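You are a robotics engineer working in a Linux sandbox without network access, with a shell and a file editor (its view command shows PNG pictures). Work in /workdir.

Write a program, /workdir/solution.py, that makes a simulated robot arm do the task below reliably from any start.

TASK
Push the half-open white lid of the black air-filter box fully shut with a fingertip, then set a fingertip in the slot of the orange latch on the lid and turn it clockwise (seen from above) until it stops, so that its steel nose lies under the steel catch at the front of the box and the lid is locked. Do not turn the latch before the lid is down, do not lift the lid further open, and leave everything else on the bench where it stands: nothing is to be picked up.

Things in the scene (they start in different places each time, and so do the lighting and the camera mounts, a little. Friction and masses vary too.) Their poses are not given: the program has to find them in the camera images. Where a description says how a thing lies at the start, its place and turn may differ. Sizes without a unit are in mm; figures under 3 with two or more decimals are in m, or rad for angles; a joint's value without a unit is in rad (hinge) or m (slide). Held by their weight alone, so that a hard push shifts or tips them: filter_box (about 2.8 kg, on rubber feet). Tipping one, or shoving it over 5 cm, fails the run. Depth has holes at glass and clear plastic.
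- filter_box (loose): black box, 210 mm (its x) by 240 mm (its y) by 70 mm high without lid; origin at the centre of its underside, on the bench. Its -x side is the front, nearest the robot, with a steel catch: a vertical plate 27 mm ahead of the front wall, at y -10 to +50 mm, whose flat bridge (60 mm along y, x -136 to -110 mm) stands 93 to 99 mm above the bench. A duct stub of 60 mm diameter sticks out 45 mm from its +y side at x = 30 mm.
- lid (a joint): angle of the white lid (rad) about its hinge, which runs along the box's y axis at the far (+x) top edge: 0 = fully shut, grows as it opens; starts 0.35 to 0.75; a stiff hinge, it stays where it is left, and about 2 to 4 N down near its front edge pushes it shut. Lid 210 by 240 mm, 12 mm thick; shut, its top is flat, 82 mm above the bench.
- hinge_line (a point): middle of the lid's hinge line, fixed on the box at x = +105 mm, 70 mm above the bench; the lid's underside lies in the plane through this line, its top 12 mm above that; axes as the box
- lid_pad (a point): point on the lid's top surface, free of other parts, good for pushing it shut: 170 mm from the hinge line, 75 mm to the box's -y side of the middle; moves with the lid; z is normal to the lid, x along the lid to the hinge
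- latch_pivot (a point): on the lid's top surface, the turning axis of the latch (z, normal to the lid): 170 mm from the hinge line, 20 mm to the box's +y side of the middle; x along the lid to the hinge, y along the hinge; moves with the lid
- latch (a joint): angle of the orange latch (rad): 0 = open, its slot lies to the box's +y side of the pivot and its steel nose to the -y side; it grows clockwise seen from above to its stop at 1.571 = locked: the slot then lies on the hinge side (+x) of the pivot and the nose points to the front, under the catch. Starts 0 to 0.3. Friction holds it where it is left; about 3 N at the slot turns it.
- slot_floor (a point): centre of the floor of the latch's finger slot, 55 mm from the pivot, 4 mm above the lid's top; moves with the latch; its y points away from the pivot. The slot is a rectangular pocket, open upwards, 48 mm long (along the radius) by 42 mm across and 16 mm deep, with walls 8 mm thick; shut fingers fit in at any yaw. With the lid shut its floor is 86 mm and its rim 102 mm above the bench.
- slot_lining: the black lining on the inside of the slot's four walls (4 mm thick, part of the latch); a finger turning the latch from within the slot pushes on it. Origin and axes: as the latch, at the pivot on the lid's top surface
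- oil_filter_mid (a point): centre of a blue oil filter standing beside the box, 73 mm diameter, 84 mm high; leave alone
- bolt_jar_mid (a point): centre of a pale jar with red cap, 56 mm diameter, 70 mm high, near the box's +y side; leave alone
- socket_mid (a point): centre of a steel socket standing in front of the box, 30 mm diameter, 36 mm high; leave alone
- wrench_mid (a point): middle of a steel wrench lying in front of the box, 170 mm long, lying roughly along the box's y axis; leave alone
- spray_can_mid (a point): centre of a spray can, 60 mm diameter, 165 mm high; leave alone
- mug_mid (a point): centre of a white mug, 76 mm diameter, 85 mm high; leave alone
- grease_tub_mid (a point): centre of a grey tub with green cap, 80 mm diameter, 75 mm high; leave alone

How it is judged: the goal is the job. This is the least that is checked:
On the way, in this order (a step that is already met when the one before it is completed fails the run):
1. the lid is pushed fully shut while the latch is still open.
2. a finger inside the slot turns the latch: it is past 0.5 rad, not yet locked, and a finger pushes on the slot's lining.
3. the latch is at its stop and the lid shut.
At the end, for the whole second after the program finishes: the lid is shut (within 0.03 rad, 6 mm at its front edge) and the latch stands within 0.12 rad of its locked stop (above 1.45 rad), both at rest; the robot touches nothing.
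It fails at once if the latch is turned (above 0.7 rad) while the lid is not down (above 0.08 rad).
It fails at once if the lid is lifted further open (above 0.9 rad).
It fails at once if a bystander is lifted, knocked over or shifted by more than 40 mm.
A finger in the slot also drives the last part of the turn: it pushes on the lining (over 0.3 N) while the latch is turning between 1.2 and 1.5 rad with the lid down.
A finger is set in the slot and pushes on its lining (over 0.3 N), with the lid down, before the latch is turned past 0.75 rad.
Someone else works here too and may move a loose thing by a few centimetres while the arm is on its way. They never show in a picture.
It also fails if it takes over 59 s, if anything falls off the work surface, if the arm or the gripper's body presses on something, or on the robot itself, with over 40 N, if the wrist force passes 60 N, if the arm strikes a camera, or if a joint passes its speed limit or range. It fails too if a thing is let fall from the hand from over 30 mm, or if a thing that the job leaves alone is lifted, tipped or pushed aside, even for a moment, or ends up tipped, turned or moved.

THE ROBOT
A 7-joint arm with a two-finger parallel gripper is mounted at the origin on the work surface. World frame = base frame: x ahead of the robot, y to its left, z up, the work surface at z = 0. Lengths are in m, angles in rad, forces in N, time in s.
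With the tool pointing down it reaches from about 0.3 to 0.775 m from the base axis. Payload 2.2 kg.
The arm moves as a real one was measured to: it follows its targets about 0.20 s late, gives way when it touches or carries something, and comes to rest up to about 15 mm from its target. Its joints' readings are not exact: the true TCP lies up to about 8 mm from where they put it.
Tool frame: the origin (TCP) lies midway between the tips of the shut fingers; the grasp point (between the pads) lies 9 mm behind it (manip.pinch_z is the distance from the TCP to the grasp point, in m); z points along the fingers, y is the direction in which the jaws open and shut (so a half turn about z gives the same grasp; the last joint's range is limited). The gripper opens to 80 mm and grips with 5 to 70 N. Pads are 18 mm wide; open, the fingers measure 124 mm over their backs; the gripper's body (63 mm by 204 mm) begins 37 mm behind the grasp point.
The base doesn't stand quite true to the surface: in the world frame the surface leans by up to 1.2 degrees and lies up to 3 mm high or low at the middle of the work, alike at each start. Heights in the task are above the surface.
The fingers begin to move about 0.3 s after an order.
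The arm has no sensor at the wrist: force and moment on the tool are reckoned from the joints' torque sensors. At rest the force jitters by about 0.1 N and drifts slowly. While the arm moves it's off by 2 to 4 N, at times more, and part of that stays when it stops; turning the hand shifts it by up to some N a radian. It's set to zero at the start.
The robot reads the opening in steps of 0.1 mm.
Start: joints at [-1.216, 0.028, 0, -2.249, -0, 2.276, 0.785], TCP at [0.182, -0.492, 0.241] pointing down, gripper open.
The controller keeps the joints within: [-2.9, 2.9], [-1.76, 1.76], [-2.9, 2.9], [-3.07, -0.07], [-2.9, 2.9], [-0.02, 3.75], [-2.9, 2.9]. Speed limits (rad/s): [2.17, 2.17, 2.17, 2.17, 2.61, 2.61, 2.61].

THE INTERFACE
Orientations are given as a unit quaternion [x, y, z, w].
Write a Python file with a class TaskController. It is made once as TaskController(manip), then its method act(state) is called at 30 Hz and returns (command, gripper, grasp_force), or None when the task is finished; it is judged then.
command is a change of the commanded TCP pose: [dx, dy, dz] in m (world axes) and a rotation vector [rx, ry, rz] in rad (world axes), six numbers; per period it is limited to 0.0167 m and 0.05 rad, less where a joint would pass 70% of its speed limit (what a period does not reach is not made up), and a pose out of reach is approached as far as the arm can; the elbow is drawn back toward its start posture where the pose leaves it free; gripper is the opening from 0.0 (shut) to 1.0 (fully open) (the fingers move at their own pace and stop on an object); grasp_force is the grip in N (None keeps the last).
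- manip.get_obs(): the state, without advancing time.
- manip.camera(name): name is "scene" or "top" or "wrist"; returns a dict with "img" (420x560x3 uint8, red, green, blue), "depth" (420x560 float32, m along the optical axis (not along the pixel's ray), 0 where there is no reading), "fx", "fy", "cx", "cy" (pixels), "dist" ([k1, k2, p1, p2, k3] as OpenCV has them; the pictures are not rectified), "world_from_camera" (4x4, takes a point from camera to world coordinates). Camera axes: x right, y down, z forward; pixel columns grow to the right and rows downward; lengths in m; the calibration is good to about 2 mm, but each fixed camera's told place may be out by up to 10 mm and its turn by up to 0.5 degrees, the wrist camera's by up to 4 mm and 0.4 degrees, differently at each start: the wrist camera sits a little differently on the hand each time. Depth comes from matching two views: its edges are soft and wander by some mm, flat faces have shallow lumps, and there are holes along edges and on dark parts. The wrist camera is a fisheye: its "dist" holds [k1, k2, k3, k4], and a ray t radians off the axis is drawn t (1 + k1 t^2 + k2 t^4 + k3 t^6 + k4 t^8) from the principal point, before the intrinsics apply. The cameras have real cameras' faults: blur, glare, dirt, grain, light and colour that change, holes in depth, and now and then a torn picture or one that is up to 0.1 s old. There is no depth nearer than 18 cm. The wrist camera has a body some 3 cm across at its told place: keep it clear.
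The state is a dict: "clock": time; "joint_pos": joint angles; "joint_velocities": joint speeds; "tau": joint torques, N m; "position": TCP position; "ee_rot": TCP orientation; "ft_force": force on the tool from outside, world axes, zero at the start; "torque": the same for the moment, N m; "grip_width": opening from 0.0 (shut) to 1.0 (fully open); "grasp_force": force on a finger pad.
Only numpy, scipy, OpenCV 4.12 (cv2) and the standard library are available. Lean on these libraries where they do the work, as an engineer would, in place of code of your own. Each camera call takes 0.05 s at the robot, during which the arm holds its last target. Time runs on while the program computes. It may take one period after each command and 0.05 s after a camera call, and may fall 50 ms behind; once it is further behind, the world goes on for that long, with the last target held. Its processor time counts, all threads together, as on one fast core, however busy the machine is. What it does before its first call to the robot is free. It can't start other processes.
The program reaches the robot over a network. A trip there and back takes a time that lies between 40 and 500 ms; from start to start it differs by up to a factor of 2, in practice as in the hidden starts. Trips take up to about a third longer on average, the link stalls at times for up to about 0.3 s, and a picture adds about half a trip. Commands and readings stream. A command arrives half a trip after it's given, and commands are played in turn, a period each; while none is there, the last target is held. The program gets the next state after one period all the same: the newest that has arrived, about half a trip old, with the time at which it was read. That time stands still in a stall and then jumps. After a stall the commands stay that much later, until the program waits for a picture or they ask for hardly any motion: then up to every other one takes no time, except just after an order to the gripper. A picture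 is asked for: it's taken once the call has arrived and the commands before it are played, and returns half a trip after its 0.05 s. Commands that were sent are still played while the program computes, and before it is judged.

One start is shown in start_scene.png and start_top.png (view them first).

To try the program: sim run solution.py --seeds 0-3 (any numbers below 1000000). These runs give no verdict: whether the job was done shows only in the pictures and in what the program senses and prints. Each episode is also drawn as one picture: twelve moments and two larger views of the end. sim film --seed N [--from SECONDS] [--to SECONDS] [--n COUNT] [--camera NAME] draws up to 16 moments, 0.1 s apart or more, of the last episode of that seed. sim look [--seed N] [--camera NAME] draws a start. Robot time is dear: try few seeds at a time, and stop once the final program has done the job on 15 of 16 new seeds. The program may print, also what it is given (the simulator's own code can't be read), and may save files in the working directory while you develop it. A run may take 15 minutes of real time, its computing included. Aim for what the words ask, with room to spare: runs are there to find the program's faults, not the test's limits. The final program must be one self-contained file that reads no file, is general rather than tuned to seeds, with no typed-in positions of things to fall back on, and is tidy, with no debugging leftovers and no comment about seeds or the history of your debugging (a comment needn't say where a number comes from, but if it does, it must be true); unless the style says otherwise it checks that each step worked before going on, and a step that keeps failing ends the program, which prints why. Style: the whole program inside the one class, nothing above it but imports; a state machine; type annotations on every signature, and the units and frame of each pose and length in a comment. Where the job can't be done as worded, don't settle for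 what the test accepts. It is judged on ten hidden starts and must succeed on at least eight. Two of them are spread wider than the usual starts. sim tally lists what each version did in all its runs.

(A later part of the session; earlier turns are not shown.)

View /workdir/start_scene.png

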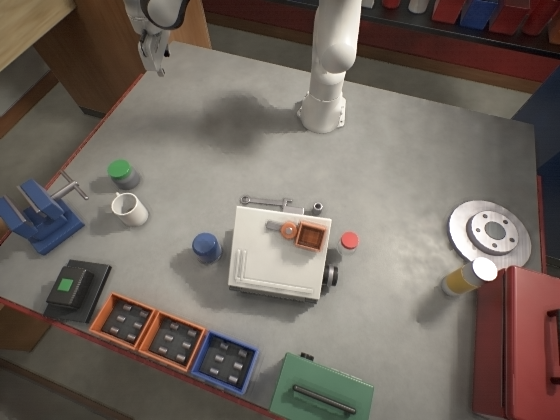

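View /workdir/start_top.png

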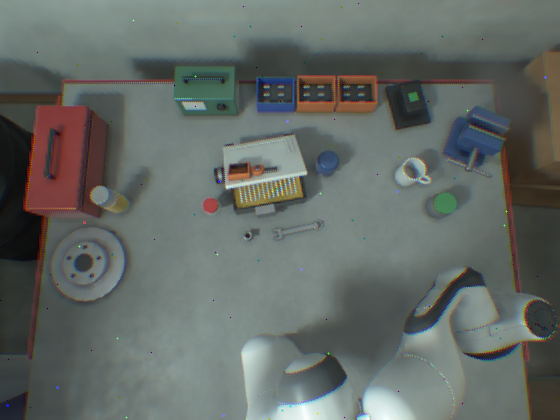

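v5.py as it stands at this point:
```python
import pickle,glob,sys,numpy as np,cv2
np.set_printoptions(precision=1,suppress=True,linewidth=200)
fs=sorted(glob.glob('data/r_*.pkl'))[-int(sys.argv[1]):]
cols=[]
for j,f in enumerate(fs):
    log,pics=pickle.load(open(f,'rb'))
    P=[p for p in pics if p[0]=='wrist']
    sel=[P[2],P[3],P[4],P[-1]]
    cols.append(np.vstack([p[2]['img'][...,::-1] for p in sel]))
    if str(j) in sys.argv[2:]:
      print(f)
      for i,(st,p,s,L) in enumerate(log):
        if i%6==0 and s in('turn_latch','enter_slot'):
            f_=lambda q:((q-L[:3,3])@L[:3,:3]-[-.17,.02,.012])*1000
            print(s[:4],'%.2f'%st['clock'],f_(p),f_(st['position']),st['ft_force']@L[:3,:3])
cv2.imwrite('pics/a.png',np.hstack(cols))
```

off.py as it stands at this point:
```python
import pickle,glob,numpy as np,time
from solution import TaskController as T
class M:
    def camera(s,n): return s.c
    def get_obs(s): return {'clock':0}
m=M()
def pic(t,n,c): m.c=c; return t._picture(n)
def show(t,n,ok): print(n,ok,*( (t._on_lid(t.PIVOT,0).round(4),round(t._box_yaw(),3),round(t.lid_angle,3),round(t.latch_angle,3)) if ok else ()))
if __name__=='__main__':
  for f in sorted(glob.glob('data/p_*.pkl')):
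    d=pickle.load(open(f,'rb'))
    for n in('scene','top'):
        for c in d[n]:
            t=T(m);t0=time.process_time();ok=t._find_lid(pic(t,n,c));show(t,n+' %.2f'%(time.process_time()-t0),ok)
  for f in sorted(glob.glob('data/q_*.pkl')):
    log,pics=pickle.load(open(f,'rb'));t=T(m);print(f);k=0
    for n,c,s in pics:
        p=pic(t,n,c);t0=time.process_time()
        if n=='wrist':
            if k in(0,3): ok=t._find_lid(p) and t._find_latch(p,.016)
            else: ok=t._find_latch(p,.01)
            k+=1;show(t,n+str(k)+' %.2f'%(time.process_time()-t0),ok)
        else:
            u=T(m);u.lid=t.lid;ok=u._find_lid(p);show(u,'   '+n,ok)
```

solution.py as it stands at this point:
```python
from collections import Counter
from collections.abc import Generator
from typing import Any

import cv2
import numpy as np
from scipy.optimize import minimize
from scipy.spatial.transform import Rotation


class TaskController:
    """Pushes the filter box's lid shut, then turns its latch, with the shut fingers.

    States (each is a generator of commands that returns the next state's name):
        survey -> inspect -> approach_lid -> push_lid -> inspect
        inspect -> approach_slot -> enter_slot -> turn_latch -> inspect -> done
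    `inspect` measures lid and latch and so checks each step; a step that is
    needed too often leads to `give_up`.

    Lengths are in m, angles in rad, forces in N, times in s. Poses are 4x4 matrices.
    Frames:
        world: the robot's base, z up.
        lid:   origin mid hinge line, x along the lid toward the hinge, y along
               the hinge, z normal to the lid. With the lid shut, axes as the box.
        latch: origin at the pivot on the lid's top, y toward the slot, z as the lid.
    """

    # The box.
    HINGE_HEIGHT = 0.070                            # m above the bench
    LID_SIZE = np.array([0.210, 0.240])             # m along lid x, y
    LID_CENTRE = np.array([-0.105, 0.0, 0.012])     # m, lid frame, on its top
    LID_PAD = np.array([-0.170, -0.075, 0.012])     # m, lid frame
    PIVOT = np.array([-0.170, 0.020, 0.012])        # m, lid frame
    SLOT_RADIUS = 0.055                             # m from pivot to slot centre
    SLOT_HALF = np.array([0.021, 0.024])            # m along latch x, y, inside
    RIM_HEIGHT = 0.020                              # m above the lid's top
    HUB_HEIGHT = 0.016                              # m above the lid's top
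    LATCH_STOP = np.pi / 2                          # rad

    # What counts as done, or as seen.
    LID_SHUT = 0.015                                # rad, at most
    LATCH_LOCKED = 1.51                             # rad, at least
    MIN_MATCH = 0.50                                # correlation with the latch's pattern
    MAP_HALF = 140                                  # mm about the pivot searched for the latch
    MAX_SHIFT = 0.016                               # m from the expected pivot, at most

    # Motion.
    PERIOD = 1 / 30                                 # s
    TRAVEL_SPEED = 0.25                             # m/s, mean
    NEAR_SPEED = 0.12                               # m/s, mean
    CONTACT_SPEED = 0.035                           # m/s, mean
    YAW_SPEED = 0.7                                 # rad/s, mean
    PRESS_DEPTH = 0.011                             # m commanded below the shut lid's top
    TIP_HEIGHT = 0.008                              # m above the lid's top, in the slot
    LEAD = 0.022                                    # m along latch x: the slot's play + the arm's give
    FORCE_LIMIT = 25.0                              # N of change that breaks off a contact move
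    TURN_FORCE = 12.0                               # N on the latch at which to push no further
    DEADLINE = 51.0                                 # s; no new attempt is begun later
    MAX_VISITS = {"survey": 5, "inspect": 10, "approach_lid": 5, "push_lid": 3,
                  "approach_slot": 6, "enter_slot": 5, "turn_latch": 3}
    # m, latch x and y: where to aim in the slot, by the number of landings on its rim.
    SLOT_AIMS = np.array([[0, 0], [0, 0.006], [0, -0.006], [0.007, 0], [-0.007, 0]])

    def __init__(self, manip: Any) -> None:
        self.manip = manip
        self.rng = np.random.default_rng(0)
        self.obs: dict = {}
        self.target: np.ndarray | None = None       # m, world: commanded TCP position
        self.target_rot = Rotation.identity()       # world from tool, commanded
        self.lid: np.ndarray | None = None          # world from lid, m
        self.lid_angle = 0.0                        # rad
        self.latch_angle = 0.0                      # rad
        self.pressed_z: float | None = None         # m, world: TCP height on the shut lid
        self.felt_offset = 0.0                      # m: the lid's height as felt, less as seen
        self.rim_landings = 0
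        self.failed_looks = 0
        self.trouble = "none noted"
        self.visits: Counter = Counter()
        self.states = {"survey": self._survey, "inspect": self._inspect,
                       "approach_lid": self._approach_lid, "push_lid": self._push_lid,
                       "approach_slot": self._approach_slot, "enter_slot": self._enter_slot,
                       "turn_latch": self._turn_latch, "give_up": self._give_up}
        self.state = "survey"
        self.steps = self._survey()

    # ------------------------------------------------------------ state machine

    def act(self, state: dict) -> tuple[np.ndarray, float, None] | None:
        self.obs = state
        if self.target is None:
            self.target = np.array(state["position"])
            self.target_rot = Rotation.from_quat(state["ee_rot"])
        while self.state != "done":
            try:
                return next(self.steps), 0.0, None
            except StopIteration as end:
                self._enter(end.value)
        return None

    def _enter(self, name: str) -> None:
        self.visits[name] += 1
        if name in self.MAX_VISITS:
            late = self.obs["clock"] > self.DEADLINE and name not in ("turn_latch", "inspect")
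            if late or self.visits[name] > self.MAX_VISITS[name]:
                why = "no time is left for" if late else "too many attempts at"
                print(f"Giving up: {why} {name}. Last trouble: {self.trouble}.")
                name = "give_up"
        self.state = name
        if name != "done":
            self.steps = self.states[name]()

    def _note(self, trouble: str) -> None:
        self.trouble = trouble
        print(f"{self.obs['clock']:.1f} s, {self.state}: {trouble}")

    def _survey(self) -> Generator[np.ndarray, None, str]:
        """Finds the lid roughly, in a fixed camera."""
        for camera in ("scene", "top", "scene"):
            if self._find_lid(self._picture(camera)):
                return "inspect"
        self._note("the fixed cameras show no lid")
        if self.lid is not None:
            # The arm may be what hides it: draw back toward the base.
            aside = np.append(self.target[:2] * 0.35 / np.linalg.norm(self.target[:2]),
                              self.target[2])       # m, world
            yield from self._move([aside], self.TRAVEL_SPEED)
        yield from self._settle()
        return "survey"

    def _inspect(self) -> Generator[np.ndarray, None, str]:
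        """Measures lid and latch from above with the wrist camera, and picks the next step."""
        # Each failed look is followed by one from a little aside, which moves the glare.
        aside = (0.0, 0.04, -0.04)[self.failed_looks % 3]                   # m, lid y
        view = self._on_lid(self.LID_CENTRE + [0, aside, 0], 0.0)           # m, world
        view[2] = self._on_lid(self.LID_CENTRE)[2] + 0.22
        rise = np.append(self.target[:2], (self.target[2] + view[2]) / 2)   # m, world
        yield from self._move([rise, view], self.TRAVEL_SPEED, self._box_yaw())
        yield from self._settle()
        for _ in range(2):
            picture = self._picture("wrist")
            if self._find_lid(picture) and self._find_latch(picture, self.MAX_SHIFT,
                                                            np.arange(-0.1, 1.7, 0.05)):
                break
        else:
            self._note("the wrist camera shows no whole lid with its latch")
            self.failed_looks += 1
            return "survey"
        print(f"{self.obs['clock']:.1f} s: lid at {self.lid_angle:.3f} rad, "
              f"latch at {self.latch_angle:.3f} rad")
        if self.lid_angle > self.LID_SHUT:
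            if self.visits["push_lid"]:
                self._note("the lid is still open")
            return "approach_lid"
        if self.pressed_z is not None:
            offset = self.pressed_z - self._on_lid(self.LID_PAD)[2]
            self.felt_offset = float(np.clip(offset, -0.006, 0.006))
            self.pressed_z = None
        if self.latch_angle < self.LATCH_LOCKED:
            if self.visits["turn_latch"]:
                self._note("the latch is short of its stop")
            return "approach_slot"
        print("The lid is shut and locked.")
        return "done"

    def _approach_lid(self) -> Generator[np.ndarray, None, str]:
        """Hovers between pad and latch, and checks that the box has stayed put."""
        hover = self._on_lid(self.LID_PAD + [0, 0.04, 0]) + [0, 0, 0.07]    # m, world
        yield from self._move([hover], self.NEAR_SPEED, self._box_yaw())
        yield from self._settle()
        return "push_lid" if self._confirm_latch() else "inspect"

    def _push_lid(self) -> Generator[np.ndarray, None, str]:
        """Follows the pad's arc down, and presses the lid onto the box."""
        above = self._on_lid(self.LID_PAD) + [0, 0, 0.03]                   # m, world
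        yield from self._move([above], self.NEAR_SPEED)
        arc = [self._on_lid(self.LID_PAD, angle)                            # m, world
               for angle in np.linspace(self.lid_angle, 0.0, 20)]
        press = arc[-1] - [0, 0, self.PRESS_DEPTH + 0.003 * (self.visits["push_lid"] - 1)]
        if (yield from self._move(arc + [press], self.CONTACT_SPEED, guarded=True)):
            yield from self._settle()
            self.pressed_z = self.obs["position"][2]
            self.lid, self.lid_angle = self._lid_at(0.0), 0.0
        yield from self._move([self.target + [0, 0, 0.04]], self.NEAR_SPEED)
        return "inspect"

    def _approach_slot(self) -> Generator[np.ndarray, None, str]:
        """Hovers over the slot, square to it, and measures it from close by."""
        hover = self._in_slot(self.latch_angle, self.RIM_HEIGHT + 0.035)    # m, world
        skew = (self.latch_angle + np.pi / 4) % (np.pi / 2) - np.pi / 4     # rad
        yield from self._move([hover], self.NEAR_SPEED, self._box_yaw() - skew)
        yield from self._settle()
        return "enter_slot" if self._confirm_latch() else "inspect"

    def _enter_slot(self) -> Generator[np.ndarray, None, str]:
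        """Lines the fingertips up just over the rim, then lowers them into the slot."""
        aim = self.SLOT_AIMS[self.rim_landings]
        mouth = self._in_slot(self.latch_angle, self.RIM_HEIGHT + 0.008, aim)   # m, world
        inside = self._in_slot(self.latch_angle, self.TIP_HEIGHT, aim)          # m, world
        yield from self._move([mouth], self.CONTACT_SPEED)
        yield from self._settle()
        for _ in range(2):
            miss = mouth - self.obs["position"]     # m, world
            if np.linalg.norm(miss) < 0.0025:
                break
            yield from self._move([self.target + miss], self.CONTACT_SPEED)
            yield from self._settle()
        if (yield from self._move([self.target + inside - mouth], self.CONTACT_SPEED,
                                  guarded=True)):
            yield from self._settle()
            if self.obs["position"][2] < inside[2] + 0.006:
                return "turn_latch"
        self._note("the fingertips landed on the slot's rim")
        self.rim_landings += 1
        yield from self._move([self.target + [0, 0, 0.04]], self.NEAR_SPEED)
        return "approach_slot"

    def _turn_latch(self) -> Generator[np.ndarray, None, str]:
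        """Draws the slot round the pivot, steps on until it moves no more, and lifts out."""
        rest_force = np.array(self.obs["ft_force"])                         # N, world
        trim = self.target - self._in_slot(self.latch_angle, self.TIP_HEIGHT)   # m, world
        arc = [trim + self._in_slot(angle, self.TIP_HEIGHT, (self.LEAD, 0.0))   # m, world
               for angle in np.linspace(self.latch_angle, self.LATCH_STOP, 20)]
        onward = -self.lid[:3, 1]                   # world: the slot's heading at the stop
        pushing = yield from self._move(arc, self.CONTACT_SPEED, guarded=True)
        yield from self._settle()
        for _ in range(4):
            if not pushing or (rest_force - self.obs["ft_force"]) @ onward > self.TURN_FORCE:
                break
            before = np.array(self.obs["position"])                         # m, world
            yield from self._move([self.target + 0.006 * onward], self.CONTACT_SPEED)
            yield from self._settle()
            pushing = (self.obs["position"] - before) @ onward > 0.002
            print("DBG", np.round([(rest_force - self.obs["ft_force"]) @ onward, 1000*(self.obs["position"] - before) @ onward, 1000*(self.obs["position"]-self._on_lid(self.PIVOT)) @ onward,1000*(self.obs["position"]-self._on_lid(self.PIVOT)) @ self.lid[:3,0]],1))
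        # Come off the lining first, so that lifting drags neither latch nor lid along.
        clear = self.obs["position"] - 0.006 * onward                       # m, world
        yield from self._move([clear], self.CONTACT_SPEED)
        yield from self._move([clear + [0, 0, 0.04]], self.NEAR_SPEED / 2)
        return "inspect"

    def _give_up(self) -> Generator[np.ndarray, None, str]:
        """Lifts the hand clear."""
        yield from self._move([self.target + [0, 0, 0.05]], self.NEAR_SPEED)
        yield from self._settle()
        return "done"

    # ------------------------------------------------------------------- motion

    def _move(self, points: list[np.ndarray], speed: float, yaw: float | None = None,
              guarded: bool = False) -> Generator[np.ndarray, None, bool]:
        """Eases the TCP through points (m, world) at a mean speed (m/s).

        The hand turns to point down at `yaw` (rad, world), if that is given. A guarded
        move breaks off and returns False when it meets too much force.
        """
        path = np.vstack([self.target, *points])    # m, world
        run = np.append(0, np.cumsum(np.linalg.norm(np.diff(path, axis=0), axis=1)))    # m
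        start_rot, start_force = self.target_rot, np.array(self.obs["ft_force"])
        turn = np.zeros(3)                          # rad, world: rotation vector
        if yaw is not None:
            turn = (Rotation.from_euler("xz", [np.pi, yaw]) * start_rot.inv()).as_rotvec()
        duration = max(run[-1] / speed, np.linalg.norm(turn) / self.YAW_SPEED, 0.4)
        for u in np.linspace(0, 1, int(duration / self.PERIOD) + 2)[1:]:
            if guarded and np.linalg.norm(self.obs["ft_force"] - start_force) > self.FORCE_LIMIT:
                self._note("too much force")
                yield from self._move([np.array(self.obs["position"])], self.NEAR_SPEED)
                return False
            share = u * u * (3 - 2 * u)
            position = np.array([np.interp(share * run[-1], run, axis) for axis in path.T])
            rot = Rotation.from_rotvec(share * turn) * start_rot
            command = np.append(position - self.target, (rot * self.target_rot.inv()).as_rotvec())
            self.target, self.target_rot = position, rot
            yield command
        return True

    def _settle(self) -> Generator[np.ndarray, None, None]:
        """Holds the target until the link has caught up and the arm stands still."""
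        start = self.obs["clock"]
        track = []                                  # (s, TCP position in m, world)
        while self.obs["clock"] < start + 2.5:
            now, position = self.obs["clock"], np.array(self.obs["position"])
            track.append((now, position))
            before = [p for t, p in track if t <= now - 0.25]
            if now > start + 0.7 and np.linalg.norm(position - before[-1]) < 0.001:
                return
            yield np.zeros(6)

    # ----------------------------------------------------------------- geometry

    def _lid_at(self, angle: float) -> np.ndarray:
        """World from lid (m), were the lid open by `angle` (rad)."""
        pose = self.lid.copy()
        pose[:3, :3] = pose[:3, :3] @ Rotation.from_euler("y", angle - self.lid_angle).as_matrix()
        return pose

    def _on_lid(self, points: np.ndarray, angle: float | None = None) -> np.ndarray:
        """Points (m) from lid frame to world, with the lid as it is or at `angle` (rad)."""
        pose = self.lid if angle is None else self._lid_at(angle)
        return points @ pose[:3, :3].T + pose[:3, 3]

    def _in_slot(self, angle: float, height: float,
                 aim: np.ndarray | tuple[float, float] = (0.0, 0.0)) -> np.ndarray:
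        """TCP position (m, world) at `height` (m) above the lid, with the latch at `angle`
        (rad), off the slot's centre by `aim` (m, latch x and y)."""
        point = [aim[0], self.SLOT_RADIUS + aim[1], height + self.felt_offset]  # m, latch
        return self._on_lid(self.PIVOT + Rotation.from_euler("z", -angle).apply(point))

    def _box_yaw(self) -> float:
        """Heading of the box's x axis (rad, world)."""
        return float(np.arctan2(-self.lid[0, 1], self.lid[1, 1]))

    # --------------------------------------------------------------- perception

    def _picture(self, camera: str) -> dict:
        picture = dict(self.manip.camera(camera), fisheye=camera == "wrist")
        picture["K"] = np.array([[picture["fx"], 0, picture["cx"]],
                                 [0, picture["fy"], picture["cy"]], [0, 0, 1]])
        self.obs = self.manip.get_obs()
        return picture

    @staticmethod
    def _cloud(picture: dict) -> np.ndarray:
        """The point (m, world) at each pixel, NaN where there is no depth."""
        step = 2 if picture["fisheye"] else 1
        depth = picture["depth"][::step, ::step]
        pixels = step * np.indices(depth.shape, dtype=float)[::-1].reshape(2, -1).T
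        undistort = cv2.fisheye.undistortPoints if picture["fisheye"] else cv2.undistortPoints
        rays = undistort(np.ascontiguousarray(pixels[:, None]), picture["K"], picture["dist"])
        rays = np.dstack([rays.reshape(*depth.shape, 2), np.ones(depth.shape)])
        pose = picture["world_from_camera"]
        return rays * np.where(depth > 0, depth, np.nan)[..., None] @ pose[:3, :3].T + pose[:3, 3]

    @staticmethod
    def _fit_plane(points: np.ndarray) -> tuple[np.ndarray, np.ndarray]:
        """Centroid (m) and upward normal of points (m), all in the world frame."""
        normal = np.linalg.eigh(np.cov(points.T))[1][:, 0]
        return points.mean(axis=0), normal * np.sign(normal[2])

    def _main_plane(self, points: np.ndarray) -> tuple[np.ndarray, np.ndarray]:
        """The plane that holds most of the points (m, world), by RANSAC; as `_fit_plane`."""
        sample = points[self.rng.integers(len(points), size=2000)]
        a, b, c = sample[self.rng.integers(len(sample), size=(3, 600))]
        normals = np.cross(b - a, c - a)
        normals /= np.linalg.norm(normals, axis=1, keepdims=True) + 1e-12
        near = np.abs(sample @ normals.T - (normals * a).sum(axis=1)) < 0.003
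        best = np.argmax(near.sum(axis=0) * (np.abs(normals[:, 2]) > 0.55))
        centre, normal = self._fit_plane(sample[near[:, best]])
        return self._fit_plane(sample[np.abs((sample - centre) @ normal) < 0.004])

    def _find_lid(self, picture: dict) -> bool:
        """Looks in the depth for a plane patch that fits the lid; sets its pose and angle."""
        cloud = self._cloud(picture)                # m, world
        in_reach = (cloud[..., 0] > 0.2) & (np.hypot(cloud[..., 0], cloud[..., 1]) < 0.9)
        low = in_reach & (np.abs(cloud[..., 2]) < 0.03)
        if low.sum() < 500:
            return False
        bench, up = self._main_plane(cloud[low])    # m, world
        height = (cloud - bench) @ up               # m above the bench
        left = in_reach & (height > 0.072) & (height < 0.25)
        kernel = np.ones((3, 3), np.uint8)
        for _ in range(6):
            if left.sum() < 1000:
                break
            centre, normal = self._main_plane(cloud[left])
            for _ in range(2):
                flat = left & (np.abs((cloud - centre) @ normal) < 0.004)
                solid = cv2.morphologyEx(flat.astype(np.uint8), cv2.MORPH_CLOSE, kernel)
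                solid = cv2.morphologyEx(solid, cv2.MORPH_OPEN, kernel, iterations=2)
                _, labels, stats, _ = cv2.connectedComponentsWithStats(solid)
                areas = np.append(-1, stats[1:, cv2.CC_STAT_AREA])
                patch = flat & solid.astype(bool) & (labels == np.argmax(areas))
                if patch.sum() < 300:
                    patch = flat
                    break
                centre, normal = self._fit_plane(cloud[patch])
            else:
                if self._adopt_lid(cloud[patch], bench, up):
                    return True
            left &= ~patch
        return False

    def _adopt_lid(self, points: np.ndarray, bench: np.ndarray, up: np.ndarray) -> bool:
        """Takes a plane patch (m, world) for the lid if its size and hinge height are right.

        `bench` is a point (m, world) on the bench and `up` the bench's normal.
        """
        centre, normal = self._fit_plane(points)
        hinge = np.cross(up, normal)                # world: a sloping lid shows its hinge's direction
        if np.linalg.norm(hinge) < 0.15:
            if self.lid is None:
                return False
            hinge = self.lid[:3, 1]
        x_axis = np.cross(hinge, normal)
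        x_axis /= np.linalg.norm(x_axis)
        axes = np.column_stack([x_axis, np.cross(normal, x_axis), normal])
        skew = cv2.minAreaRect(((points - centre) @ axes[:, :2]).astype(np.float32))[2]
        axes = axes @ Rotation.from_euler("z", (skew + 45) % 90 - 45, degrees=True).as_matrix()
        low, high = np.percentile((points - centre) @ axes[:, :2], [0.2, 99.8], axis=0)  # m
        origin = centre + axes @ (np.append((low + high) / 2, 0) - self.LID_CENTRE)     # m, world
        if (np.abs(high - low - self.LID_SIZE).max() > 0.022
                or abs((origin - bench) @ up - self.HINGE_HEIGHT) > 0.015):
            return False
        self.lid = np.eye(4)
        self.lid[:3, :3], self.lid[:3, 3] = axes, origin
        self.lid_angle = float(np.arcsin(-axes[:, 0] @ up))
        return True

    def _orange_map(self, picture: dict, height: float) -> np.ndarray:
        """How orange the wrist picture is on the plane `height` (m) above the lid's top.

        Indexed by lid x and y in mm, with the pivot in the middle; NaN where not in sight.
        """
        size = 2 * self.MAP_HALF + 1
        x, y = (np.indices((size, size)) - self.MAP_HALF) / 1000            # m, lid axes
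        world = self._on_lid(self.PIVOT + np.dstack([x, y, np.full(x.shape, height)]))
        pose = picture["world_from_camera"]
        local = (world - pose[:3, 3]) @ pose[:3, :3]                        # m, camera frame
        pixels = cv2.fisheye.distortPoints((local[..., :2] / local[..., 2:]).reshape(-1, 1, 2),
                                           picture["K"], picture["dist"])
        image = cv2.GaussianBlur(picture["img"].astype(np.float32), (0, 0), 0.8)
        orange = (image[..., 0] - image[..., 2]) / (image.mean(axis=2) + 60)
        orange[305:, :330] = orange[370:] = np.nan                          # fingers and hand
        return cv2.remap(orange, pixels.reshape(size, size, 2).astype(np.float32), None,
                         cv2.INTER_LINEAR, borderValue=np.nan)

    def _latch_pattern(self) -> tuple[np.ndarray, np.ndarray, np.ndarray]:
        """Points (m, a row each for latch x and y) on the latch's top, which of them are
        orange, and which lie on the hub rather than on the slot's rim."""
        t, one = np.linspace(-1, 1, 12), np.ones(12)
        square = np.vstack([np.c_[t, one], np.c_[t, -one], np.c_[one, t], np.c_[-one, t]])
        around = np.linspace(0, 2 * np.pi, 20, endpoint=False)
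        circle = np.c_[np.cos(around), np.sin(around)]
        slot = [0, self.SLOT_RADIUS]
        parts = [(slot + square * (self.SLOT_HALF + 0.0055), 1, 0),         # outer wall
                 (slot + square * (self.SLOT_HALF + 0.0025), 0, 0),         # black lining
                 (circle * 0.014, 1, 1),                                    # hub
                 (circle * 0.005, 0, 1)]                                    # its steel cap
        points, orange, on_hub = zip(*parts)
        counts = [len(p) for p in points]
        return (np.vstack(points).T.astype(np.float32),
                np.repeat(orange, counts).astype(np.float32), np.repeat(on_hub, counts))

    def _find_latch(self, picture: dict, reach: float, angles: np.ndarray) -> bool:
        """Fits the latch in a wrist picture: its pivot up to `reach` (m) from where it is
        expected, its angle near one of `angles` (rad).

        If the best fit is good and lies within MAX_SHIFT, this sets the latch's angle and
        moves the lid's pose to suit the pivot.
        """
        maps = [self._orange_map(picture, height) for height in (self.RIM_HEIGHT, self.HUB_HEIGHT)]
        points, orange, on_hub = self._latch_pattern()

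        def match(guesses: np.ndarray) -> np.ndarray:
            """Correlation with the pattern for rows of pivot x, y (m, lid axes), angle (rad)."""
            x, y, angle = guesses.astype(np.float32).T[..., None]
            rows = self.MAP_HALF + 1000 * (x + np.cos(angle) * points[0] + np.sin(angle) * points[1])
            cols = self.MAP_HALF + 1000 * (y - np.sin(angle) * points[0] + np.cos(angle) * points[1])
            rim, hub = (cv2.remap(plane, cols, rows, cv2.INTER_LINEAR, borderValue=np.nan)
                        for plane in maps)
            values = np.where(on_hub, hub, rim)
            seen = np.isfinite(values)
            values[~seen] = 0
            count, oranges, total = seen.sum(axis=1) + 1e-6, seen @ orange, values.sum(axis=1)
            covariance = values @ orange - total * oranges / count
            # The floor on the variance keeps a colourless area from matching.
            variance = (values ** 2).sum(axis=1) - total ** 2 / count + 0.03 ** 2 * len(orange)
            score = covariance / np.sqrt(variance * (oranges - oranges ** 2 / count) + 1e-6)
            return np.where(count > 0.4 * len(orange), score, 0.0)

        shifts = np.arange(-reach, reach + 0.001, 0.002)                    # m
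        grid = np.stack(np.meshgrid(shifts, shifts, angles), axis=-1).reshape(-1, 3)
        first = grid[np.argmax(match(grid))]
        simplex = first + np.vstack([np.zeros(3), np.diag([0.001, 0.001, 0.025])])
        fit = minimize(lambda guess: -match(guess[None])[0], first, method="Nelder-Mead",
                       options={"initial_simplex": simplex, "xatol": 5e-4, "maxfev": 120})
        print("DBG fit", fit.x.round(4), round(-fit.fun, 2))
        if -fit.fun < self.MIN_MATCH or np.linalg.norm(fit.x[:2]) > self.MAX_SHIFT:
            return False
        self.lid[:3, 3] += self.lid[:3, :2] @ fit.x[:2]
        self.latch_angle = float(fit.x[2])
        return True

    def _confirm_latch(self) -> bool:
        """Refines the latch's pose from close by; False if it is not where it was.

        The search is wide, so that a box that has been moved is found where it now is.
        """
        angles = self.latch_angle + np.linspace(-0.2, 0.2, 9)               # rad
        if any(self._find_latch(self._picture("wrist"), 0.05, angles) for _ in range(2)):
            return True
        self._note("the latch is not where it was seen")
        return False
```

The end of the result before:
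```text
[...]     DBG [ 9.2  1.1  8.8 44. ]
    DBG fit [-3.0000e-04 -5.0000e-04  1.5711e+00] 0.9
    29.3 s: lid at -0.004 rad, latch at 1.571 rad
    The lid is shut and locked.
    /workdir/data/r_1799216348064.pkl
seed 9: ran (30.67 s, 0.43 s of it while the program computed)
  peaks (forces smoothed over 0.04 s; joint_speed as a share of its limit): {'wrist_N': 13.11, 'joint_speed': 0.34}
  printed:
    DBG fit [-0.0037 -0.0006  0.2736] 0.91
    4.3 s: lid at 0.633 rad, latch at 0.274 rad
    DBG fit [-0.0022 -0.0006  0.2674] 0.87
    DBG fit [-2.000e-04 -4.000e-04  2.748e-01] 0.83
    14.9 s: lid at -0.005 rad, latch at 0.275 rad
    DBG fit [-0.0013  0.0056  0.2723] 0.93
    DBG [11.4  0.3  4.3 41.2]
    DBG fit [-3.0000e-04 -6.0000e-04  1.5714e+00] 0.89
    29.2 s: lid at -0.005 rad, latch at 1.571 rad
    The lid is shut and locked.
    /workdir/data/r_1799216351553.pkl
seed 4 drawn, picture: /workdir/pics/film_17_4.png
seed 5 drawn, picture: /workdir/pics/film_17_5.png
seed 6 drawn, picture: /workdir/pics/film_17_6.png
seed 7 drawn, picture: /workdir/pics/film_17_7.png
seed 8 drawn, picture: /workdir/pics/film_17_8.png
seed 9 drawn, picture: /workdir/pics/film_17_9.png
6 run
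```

```bash
cd /workdir; python v5.py 6 5 2>&1 | head -0; cat > v6.py <<'E'
import pickle,glob,sys,numpy as np,cv2
np.set_printoptions(precision=1,suppress=True,linewidth=200)
fs=sorted(glob.glob('data/r_*.pkl'))[-int(sys.argv[1]):]
for j,f in enumerate(fs):
    log,pics=pickle.load(open(f,'rb'))
    Ls=[p[4] for p in pics if p[4] is not None]+[log[-1][3]]
    print(f,[ (L[:2,3]*1000).round(0).tolist() for L in Ls])
    if str(j) in sys.argv[2:]:
      for i,(st,p,s,L) in enumerate(log):
        if i%6==0 and s in('turn_latch',):
            f_=lambda q:((q-L[:3,3])@L[:3,:3]-[-.17,.02,.012])*1000
            print(s[:4],'%.2f'%st['clock'],f_(p),f_(st['position']),st['ft_force']@L[:3,:3])
E
python v6.py 6 5; sim film --seed 6 --from 6 --to 29 --n 16 --camera wrist
```

View /workdir/pics/film_17_6.png

```text
data/r_1799216250944.pkl [[709.0, 122.0], [719.0, 123.0], [717.0, 124.0], [718.0, 124.0], [716.0, 127.0], [719.0, 123.0]]
data/r_1799216253642.pkl [[643.0, 213.0], [656.0, 211.0], [654.0, 211.0], [655.0, 210.0], [654.0, 214.0], [655.0, 211.0]]
data/r_1799216256135.pkl [[652.0, 19.0], [658.0, 15.0], [656.0, 14.0], [657.0, 15.0], [656.0, 18.0], [657.0, 15.0]]
data/r_1799216256535.pkl [[703.0, -103.0], [717.0, -107.0], [716.0, -106.0], [717.0, -107.0], [716.0, -103.0], [718.0, -106.0]]
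data/r_1799216348064.pkl [[596.0, 108.0], [593.0, 109.0], [592.0, 110.0], [593.0, 112.0], [589.0, 117.0], [593.0, 112.0]]
data/r_1799216351553.pkl [[679.0, 38.0], [693.0, 26.0], [692.0, 25.0], [692.0, 27.0], [689.0, 32.0], [692.0, 28.0]]
turn 20.71 [15.7 52.7  4.9] [12.1 52.3  5.1] [-0.8  4.5 -1. ]
turn 20.86 [19.2 51.8  4.9] [12.1 52.3  5.1] [-0.8  4.5 -0.9]
turn 21.14 [24.7 50.2  4.9] [12.2 52.3  5.1] [-0.9  4.5 -1.1]
turn 21.34 [31.9 48.2  4.9] [12.4 52.5  5.2] [-1.1  4.5 -1.2]
turn 21.54 [39.6 44.1  4.9] [15.4 51.8  6.4] [-1.3  5.5 -2.4]
turn 21.71 [46.3 36.9  4.9] [20.7 50.3  7.1] [-1.6  5.8 -2.1]
turn 21.93 [52.  28.3  4.9] [26.4 47.4  6.9] [-5.3  7.6 -0.4]
turn 22.13 [56.2 18.8  4.9] [30.  43.   6.8] [-5.3  7.4 -0.3]
turn 22.31 [58.5  8.9  4.9] [33.6 37.   6.6] [-7.3  6.8 -0. ]
turn 22.54 [59.2 -0.4  4.9] [37.5 29.6  6.1] [-7.2  8.2  0.7]
turn 22.72 [58.6 -8.7  4.9] [40.4 24.1  5.7] [-7.5  8.3  0.4]
turn 22.94 [ 57.2 -15.2   4.9] [43.1 15.   5.1] [-8.   9.4  0.8]
turn 23.13 [ 55.8 -19.7   4.9] [43.5  7.4  4.8] [-7.9  9.9  1. ]
turn 23.32 [ 55.1 -21.8   4.9] [42.8  1.4  4.5] [-7.3 11.3  1.4]
turn 23.52 [ 55.  -22.    4.9] [41.7 -2.8  4.4] [-6.7 12.   1.1]
turn 23.73 [ 55.  -22.    4.9] [41.3 -4.   4.4] [-6.6 12.9  0.9]
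turn 23.93 [ 55.  -22.    4.9] [41.3 -4.   4.4] [-6.7 12.8  1. ]
turn 24.14 [ 55.  -22.1   4.9] [41.3 -4.   4.4] [-6.8 12.9  1.1]
turn 24.32 [ 55.  -25.3   4.9] [41.3 -4.   4.4] [-6.7 12.9  1.1]
turn 24.54 [ 55.  -28.    4.9] [41.3 -4.   4.4] [-6.7 13.5  1.2]
turn 24.73 [ 55.  -28.    4.9] [41.2 -4.2  4.4] [-6.7 15.1  1.8]
turn 24.93 [ 55.  -28.    4.9] [41.2 -4.3  4.5] [-7.1 15.9  1.8]
turn 25.14 [ 55.  -28.    4.9] [41.2 -4.3  4.5] [-7.1 16.   1.9]
turn 25.33 [ 54.8 -27.6   4.9] [41.2 -4.3  4.5] [-7.1 16.   2. ]
turn 25.52 [ 52.4 -22.5   4.8] [41.2 -4.3  4.5] [-7.1 15.9  1.9]
turn 25.72 [ 48.4 -13.9   4.7] [41.2 -4.3  4.5] [-7.1 15.9  1.9]
turn 25.92 [44.3 -5.1  4.6] [41.2 -4.1  4.5] [-7.6 14.4  1.6]
turn 26.07 [41.6  0.9  4.5] [41.1 -3.8  4.3] [-6.3 11.7  2.8]
turn 26.33 [41.2  1.7  6.7] [41.5 -3.2  3.9] [-2.5  7.1  0.8]
turn 26.54 [41.4  1.6 20.2] [42.  -2.7  3.3] [-0.9  5.6 -0.6]
turn 26.72 [41.7  1.4 36.5] [41.8 -1.8  2.2] [-0.9  4.8 -1.3]
turn 26.94 [41.8  1.3 44.5] [42.5 -2.1  4.1] [-1.7  5.3 -2. ]
picture: /workdir/pics/part_0_6.png
```

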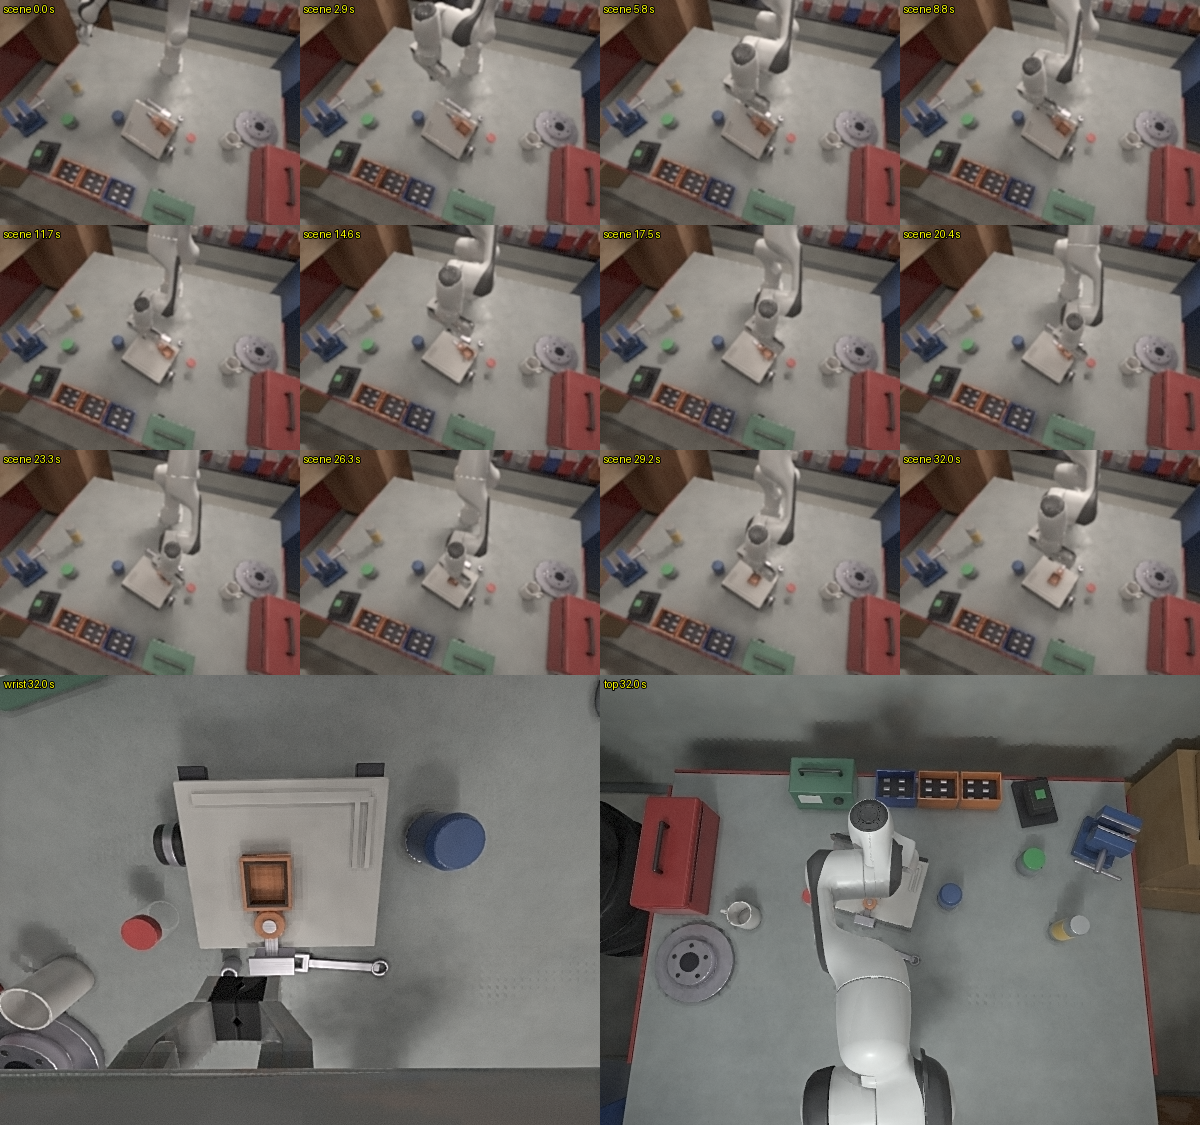

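```bash
cd /workdir; cat > off3.py <<'E'
import pickle,glob,numpy as np,io,contextlib,sys
from off import *
rng=np.random.default_rng(1)
for f in sorted(glob.glob('data/r_*.pkl'))[:4]:
    log,pics=pickle.load(open(f,'rb'))
    for n,state,p,obs,L in pics:
        if state=='inspect':
            t=T(m);t.lid=L.copy();t._find_lid(p)
            with contextlib.redirect_stdout(io.StringIO()): t._find_latch(p,.016,np.arange(-.1,1.7,.05))
            ang=t.latch_angle
        if state=='enter_slot':
            t=T(m);t.lid=L.copy();print(round(ang,2),end=' ');t._find_latch(p,.05,ang+np.linspace(-.2,.2,9))
E
python off3.py
```

View /workdir/pics/part_0_6.png

```text
0.31 DBG fit [-0.0008  0.0003  0.2546] 0.94
0.22 DBG fit [-0.0011  0.0009  0.2126] 0.91
0.12 DBG fit [-0.001   0.0002  0.107 ] 0.95
1.41 DBG fit [0.0508 0.0075 1.3371] 0.31
0.14 DBG fit [-0.0014  0.0016  0.1367] 0.95
1.44 DBG fit [0.0511 0.0076 1.4315] 0.31
```

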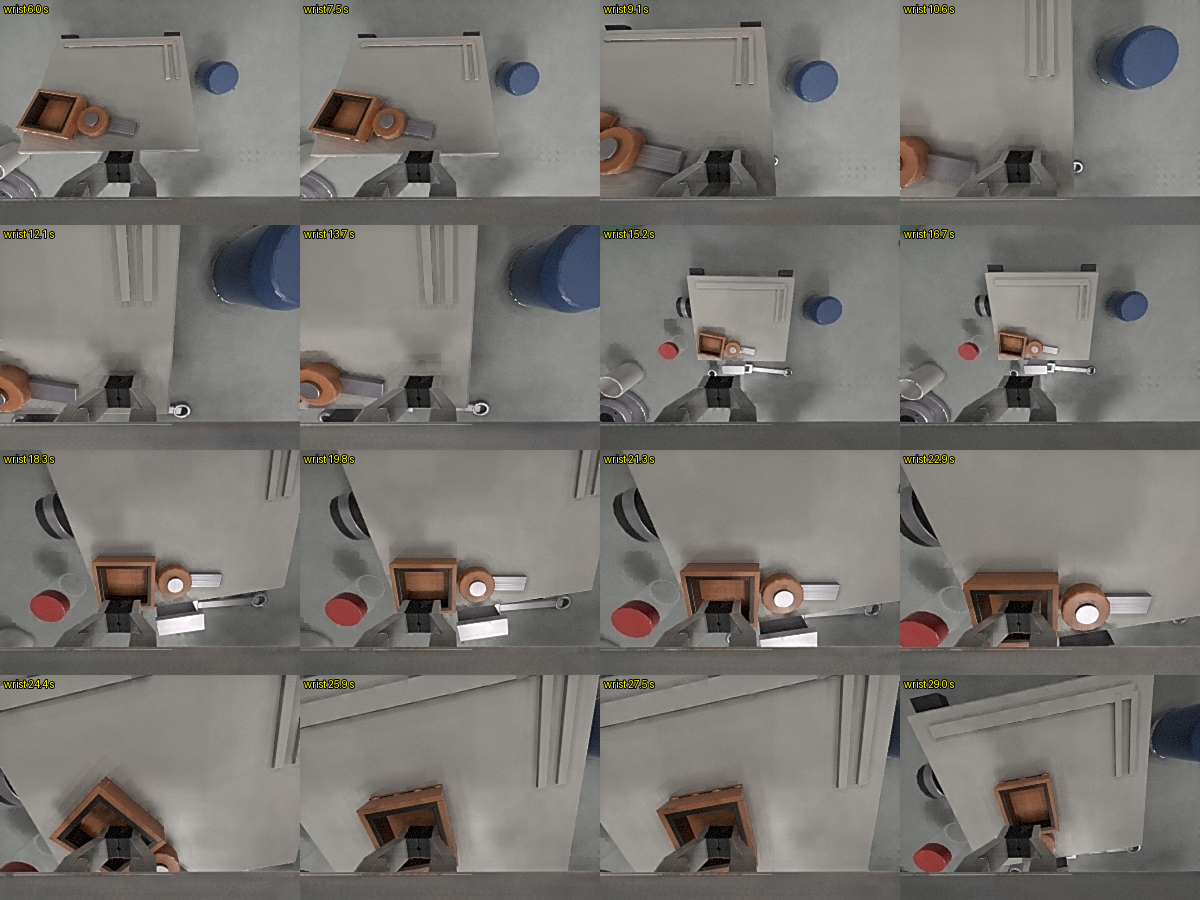

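```bash
cd /workdir; python - <<'E'
import re
s=open('solution.py').read()
def rep(a,b):
    global s
    assert s.count(a)==1,a
    s=s.replace(a,b)
a=s.index("    DEADLINE =");b=s.index("    # m, latch x and y: where to aim")
s=s[:a]+s[b:]
rep("""    def __init__(self, manip""","""    # For each state: how often it may be entered, and until when (s).
    BUDGETS = {"survey": (5, 45.0), "inspect": (10, 52.0), "approach_lid": (5, 36.0),
               "push_lid": (3, 38.0), "approach_slot": (6, 45.0), "enter_slot": (5, 47.0),
               "turn_latch": (3, 50.0)}

    def __init__(self, manip""")
rep("""        if name in self.MAX_VISITS:
            late = self.obs["clock"] > self.DEADLINE and name not in ("turn_latch", "inspect")
            if late or self.visits[name] > self.MAX_VISITS[name]:
""","""        if name in self.BUDGETS:
            most, latest = self.BUDGETS[name]
            late = self.obs["clock"] > latest
            if late or self.visits[name] > most:
""")
rep("""        for _ in range(2):
            picture = self._picture("wrist")
            if self._find_lid(picture) and self._find_latch(picture, self.MAX_SHIFT,
                                                            np.arange(-0.1, 1.7, 0.05)):
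                break
        else:
""","""        if not any(self._measure_box(self._picture("wrist")) for _ in range(2)):
""")
rep("""        if (yield from self._move([self.target + inside - mouth], self.CONTACT_SPEED,
                                  guarded=True)):
            yield from self._settle()
            if self.obs["position"][2] < inside[2] + 0.006:
                return "turn_latch"
        self._note("the fingertips landed on the slot's rim")
        self.rim_landings += 1
        yield from self._move([self.target + [0, 0, 0.04]], self.NEAR_SPEED)
        return "approach_slot"
""","""        yield from self._move([self.target + inside - mouth], self.CONTACT_SPEED, guarded=True)
        yield from self._settle()
        # From a slot that is more than half way round, the hand hides most of the latch.
        if self.latch_angle < self.LATCH_STOP / 2 and not self._confirm_latch(refine=False):
            following = "inspect"
        elif self.obs["position"][2] < inside[2] + 0.006:
            return "turn_latch"
        else:
            self._note("the fingertips landed on the slot's rim")
            self.rim_landings += 1
            following = "approach_slot"
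        yield from self._move([self.target + [0, 0, 0.04]], self.NEAR_SPEED)
        return following
""")
a=s.index("    def _find_latch(");b=s.index("        maps = [self._orange_map")
s=s[:a]+'''    def _fit_latch(self, picture: dict, reach: float, angles: np.ndarray) -> np.ndarray | None:
        """Fits the latch in a wrist picture: its pivot up to `reach` (m) from where it is
        expected, its angle near one of `angles` (rad).

        Returns the pivot's shift (m, lid x and y) and the angle (rad), or None if the best
        fit is poor or lies beyond MAX_SHIFT.
        """
'''+s[b:]
a=s.index("            return False\n        self.lid[:3, 3] += self.lid[:3, :2] @ fit.x[:2]")
s=s[:a]+'''            return None
        return fit.x

    def _adopt_latch(self, fit: np.ndarray) -> None:
        """Takes over a fit's pivot shift (m, lid x and y) and angle (rad)."""
        self.lid[:3, 3] += self.lid[:3, :2] @ fit[:2]
        self.latch_angle = float(fit[2])

    def _measure_box(self, picture: dict) -> bool:
        """Finds lid and latch afresh in a wrist picture."""
        if not self._find_lid(picture):
            return False
        fit = self._fit_latch(picture, self.MAX_SHIFT, np.arange(-0.1, 1.7, 0.05))
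        if fit is not None:
            self._adopt_latch(fit)
        return fit is not None

    def _confirm_latch(self, refine: bool = True) -> bool:
        """Checks from close by that the latch is where it was seen, and may refine its pose.

        The search is wide, so that a box that has been moved gives no false match nearby.
        """
        angles = self.latch_angle + np.linspace(-0.2, 0.2, 9)               # rad
        for _ in range(2):
            fit = self._fit_latch(self._picture("wrist"), 0.05, angles)
            if fit is not None:
                if refine:
                    self._adopt_latch(fit)
                return True
        self._note("the latch is not where it was seen")
        return False
'''
open('solution.py','w').write(s)
E
cat > off4.py <<'E'
import pickle,glob,numpy as np,re
src=open('solution.py').read().replace("        if (np.abs(high - low","        self.dbg=((high-low-self.LID_SIZE)*1000).round(),round(1000*((origin-bench)@up-self.HINGE_HEIGHT))\n        if (np.abs(high - low")
exec(src)
for f in sorted(glob.glob('data/r_*.pkl')):
    log,pics=pickle.load(open(f,'rb'));o=[]
    for n,state,p,obs,L in pics:
        if state in('survey','inspect'):
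            t=TaskController(None);t.lid=L;ok=t._find_lid(p);o.append((n[0],int(ok),t.dbg[0].tolist(),t.dbg[1]))
    print(*o)
E
python off4.py
mk(){ (cat solution.py wrap.txt; echo EXTRA=False; cat) > $1; }
mk fa.py <<'E'
_B2=TaskController
class TaskController(_B2):
    # belief displaced as if the box had been moved: after the survey, and after the first inspect
    def _enter(s,n):
        if n=='inspect' and s.visits[n]==0: s.lid[:2,3]+=[.045,-.03]
        if n=='approach_lid' and s.visits[n]==0: s.lid[:2,3]+=[-.025,.025]
        super()._enter(n)
E
mk fb.py <<'E'
_B2=TaskController
class TaskController(_B2):
    # a hand-eye error large enough to land on the rim
    def _in_slot(s,angle,height,aim=(0.,0.)):
        return super()._in_slot(angle,height,aim)-.016*s.lid[:3,1]
E
mk fc.py <<'E'
_B2=TaskController
class TaskController(_B2):
    # first push too shallow; box 'moved' after the last look before entering the slot
    def _enter(s,n):
        if n=='push_lid': s.PRESS_DEPTH=-.012 if s.visits[n]==0 else .011
        if n=='enter_slot' and s.visits[n]==0: s.lid[:3,3]+=.046*s.lid[:3,0]
        super()._enter(n)
E
sim run fa.py --seeds 10; sim run fb.py --seeds 14; sim run fc.py --seeds 28
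```

```text
('s', 1, [-3.0, -11.0], -2) ('w', 1, [5.0, -6.0], -2) ('w', 1, [-7.0, -6.0], 1) ('w', 1, [-5.0, -5.0], 1)
('s', 1, [-3.0, -10.0], -1) ('w', 1, [7.0, -5.0], -1) ('w', 1, [-4.0, -4.0], 1) ('w', 1, [-4.0, -4.0], 1)
('s', 1, [-4.0, -10.0], -1) ('w', 1, [-3.0, -5.0], 1) ('w', 1, [-6.0, -5.0], 1) ('w', 1, [-4.0, -4.0], 1) ('w', 1, [-4.0, -5.0], 1)
('s', 1, [-6.0, -7.0], 0) ('w', 1, [-3.0, -5.0], 1) ('w', 1, [-5.0, -4.0], 1) ('w', 1, [-4.0, -4.0], 1) ('w', 1, [-4.0, -5.0], 1)
('s', 1, [-7.0, -10.0], 0) ('w', 1, [-5.0, -6.0], 1) ('w', 1, [-5.0, -5.0], 1) ('w', 1, [-5.0, -6.0], 1)
('s', 1, [-2.0, -11.0], -1) ('w', 1, [-2.0, -5.0], 1) ('w', 1, [-6.0, -5.0], 1) ('w', 1, [-4.0, -6.0], 1)
('s', 1, [4.0, -10.0], 0) ('w', 1, [6.0, -6.0], -1) ('w', 1, [-5.0, -4.0], 1) ('w', 1, [-4.0, -4.0], 1)
('s', 1, [2.0, -10.0], 0) ('w', 1, [6.0, -6.0], -1) ('w', 1, [-5.0, -6.0], 1) ('w', 1, [-5.0, -5.0], 1)
('s', 1, [-3.0, -12.0], -3) ('w', 1, [5.0, -6.0], -1) ('w', 1, [-5.0, -5.0], 1) ('w', 1, [-4.0, -5.0], 1)
('s', 1, [-1.0, -12.0], -2) ('w', 1, [5.0, -6.0], -2) ('w', 1, [-6.0, -5.0], 1) ('w', 1, [-6.0, -6.0], 1)
seed 10: ran (39.48 s, 0.93 s of it while the program computed)
  peaks (forces smoothed over 0.04 s; joint_speed as a share of its limit): {'wrist_N': 11.38, 'joint_speed': 0.35}
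  printed:
    -> inspect 0.2
    DBG fit [-0.0052  0.      0.0414] 0.89
    4.2 s: lid at 0.550 rad, latch at 0.041 rad
    -> approach_lid 4.2
    DBG fit [ 0.0274 -0.0026  0.0037] 0.77
    DBG fit [ 0.0274 -0.0026  0.0016] 0.77
    7.7 s, approach_lid: the latch is not where it was seen
    -> inspect 7.7
    DBG fit [-0.0039 -0.      0.0441] 0.91
    9.7 s: lid at 0.551 rad, latch at 0.044 rad
    -> approach_lid 9.7
    DBG fit [-0.0024 -0.0001  0.0368] 0.96
    -> push_lid 11.9
    -> inspect 17.5
    DBG fit [-0.0018 -0.      0.0425] 0.86
    19.8 s: lid at -0.005 rad, latch at 0.042 rad
    -> approach_slot 19.8
    DBG fit [-0.0018  0.0045  0.0437] 0.96
    -> enter_slot 22.5
    DBG fit [-0.0008  0.0003  0.0397] 0.97
    -> turn_latch 25.9
    DBG [ 7.4  2.4 11.4 47. ]
    DBG [ 9.9  2.8 14.3 47.4]
    DBG [ 9.   6.3 20.6 48.2]
    DBG [ 8.4  5.9 26.5 49. ]
    -> inspect 36.0
    DBG fit [-8.000e-04 -9.000e-04  1.566e+00] 0.92
    38.0 s: lid at -0.004 rad, latch at 1.566 rad
    The lid is shut and locked.
    -> done 38.0
    /workdir/data/r_1799216607359.pkl
seed 10 drawn, picture: /workdir/pics/film_18_10.png
1 run
seed 14: ran (42.04 s, 0.85 s of it while the program computed)
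  peaks (forces smoothed over 0.04 s; joint_speed as a share of its limit): {'wrist_N': 12.16, 'joint_speed': 0.33}
  printed:
    -> inspect 0.2
    DBG fit [-0.0043 -0.0005  0.1695] 0.93
    3.9 s: lid at 0.603 rad, latch at 0.170 rad
    -> approach_lid 3.9
    DBG fit [-0.0022 -0.0002  0.1646] 0.94
    -> push_lid 6.1
    -> inspect 12.0
    DBG fit [-0.0002 -0.0005  0.1616] 0.87
    14.3 s: lid at -0.005 rad, latch at 0.162 rad
    -> approach_slot 14.3
    DBG fit [-0.0024  0.0046  0.1585] 0.99
    -> enter_slot 17.2
    DBG fit [-0.0011  0.0007  0.1722] 0.97
    20.6 s, enter_slot: the fingertips landed on the slot's rim
    -> approach_slot 21.2
    DBG fit [-0.0002  0.0003  0.1695] 0.98
    -> enter_slot 22.6
    DBG fit [-5.000e-04  1.000e-04  1.619e-01] 0.98
    -> turn_latch 28.3
    DBG [ 8.7  6.8 16.9 55.7]
    DBG [ 9.1  5.6 22.5 56.1]
    DBG [ 8.3  5.9 28.4 56.5]
    DBG [ 8.3  5.8 34.2 56.8]
    -> inspect 38.5
    DBG fit [-5.0000e-04 -1.0000e-03  1.5711e+00] 0.92
    40.5 s: lid at -0.005 rad, latch at 1.571 rad
    The lid is shut and locked.
    -> done 40.5
    /workdir/data/r_1799216704081.pkl
seed 14 drawn, picture: /workdir/pics/film_19_14.png
1 run
seed 28: ran (42.38 s, 0.88 s of it while the program computed)
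  peaks (forces smoothed over 0.04 s; joint_speed as a share of its limit): {'wrist_N': 11.36, 'joint_speed': 0.38}
  printed:
    -> inspect 0.2
    DBG fit [-1.000e-04 -2.000e-04  1.026e-01] 0.93
    4.7 s: lid at 0.362 rad, latch at 0.103 rad
    -> approach_lid 4.7
    DBG fit [-0.0035  0.0018  0.0954] 0.97
    -> push_lid 6.9
    -> inspect 11.6
    DBG fit [-0.0006  0.      0.1038] 0.9
    13.6 s: lid at 0.011 rad, latch at 0.104 rad
    -> approach_slot 13.6
    DBG fit [-0.0037  0.004   0.0994] 0.98
    -> enter_slot 16.2
    DBG fit [-0.0084 -0.0155 -0.0885] 0.25
    DBG fit [-0.0084 -0.0157 -0.0876] 0.25
    21.5 s, enter_slot: the latch is not where it was seen
    -> inspect 22.0
    DBG fit [-0.0003 -0.0006  0.0779] 0.84
    24.0 s: lid at 0.010 rad, latch at 0.078 rad
    -> approach_slot 24.0
    DBG fit [-0.0045  0.0057  0.0859] 0.97
    -> enter_slot 26.8
    DBG fit [-0.0011  0.0005  0.0812] 0.97
    -> turn_latch 31.2
    DBG [ 6.9  3.2 10.3 46.6]
    DBG [ 9.4  0.2 10.5 46.6]
    -> inspect 39.0
    DBG fit [-0.     -0.0016  1.5621] 0.9
    40.9 s: lid at -0.005 rad, latch at 1.562 rad
    The lid is shut and locked.
    -> done 40.9
    /workdir/data/r_1799216853963.pkl
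seed 28 drawn, picture: /workdir/pics/film_20_28.png
1 run
```

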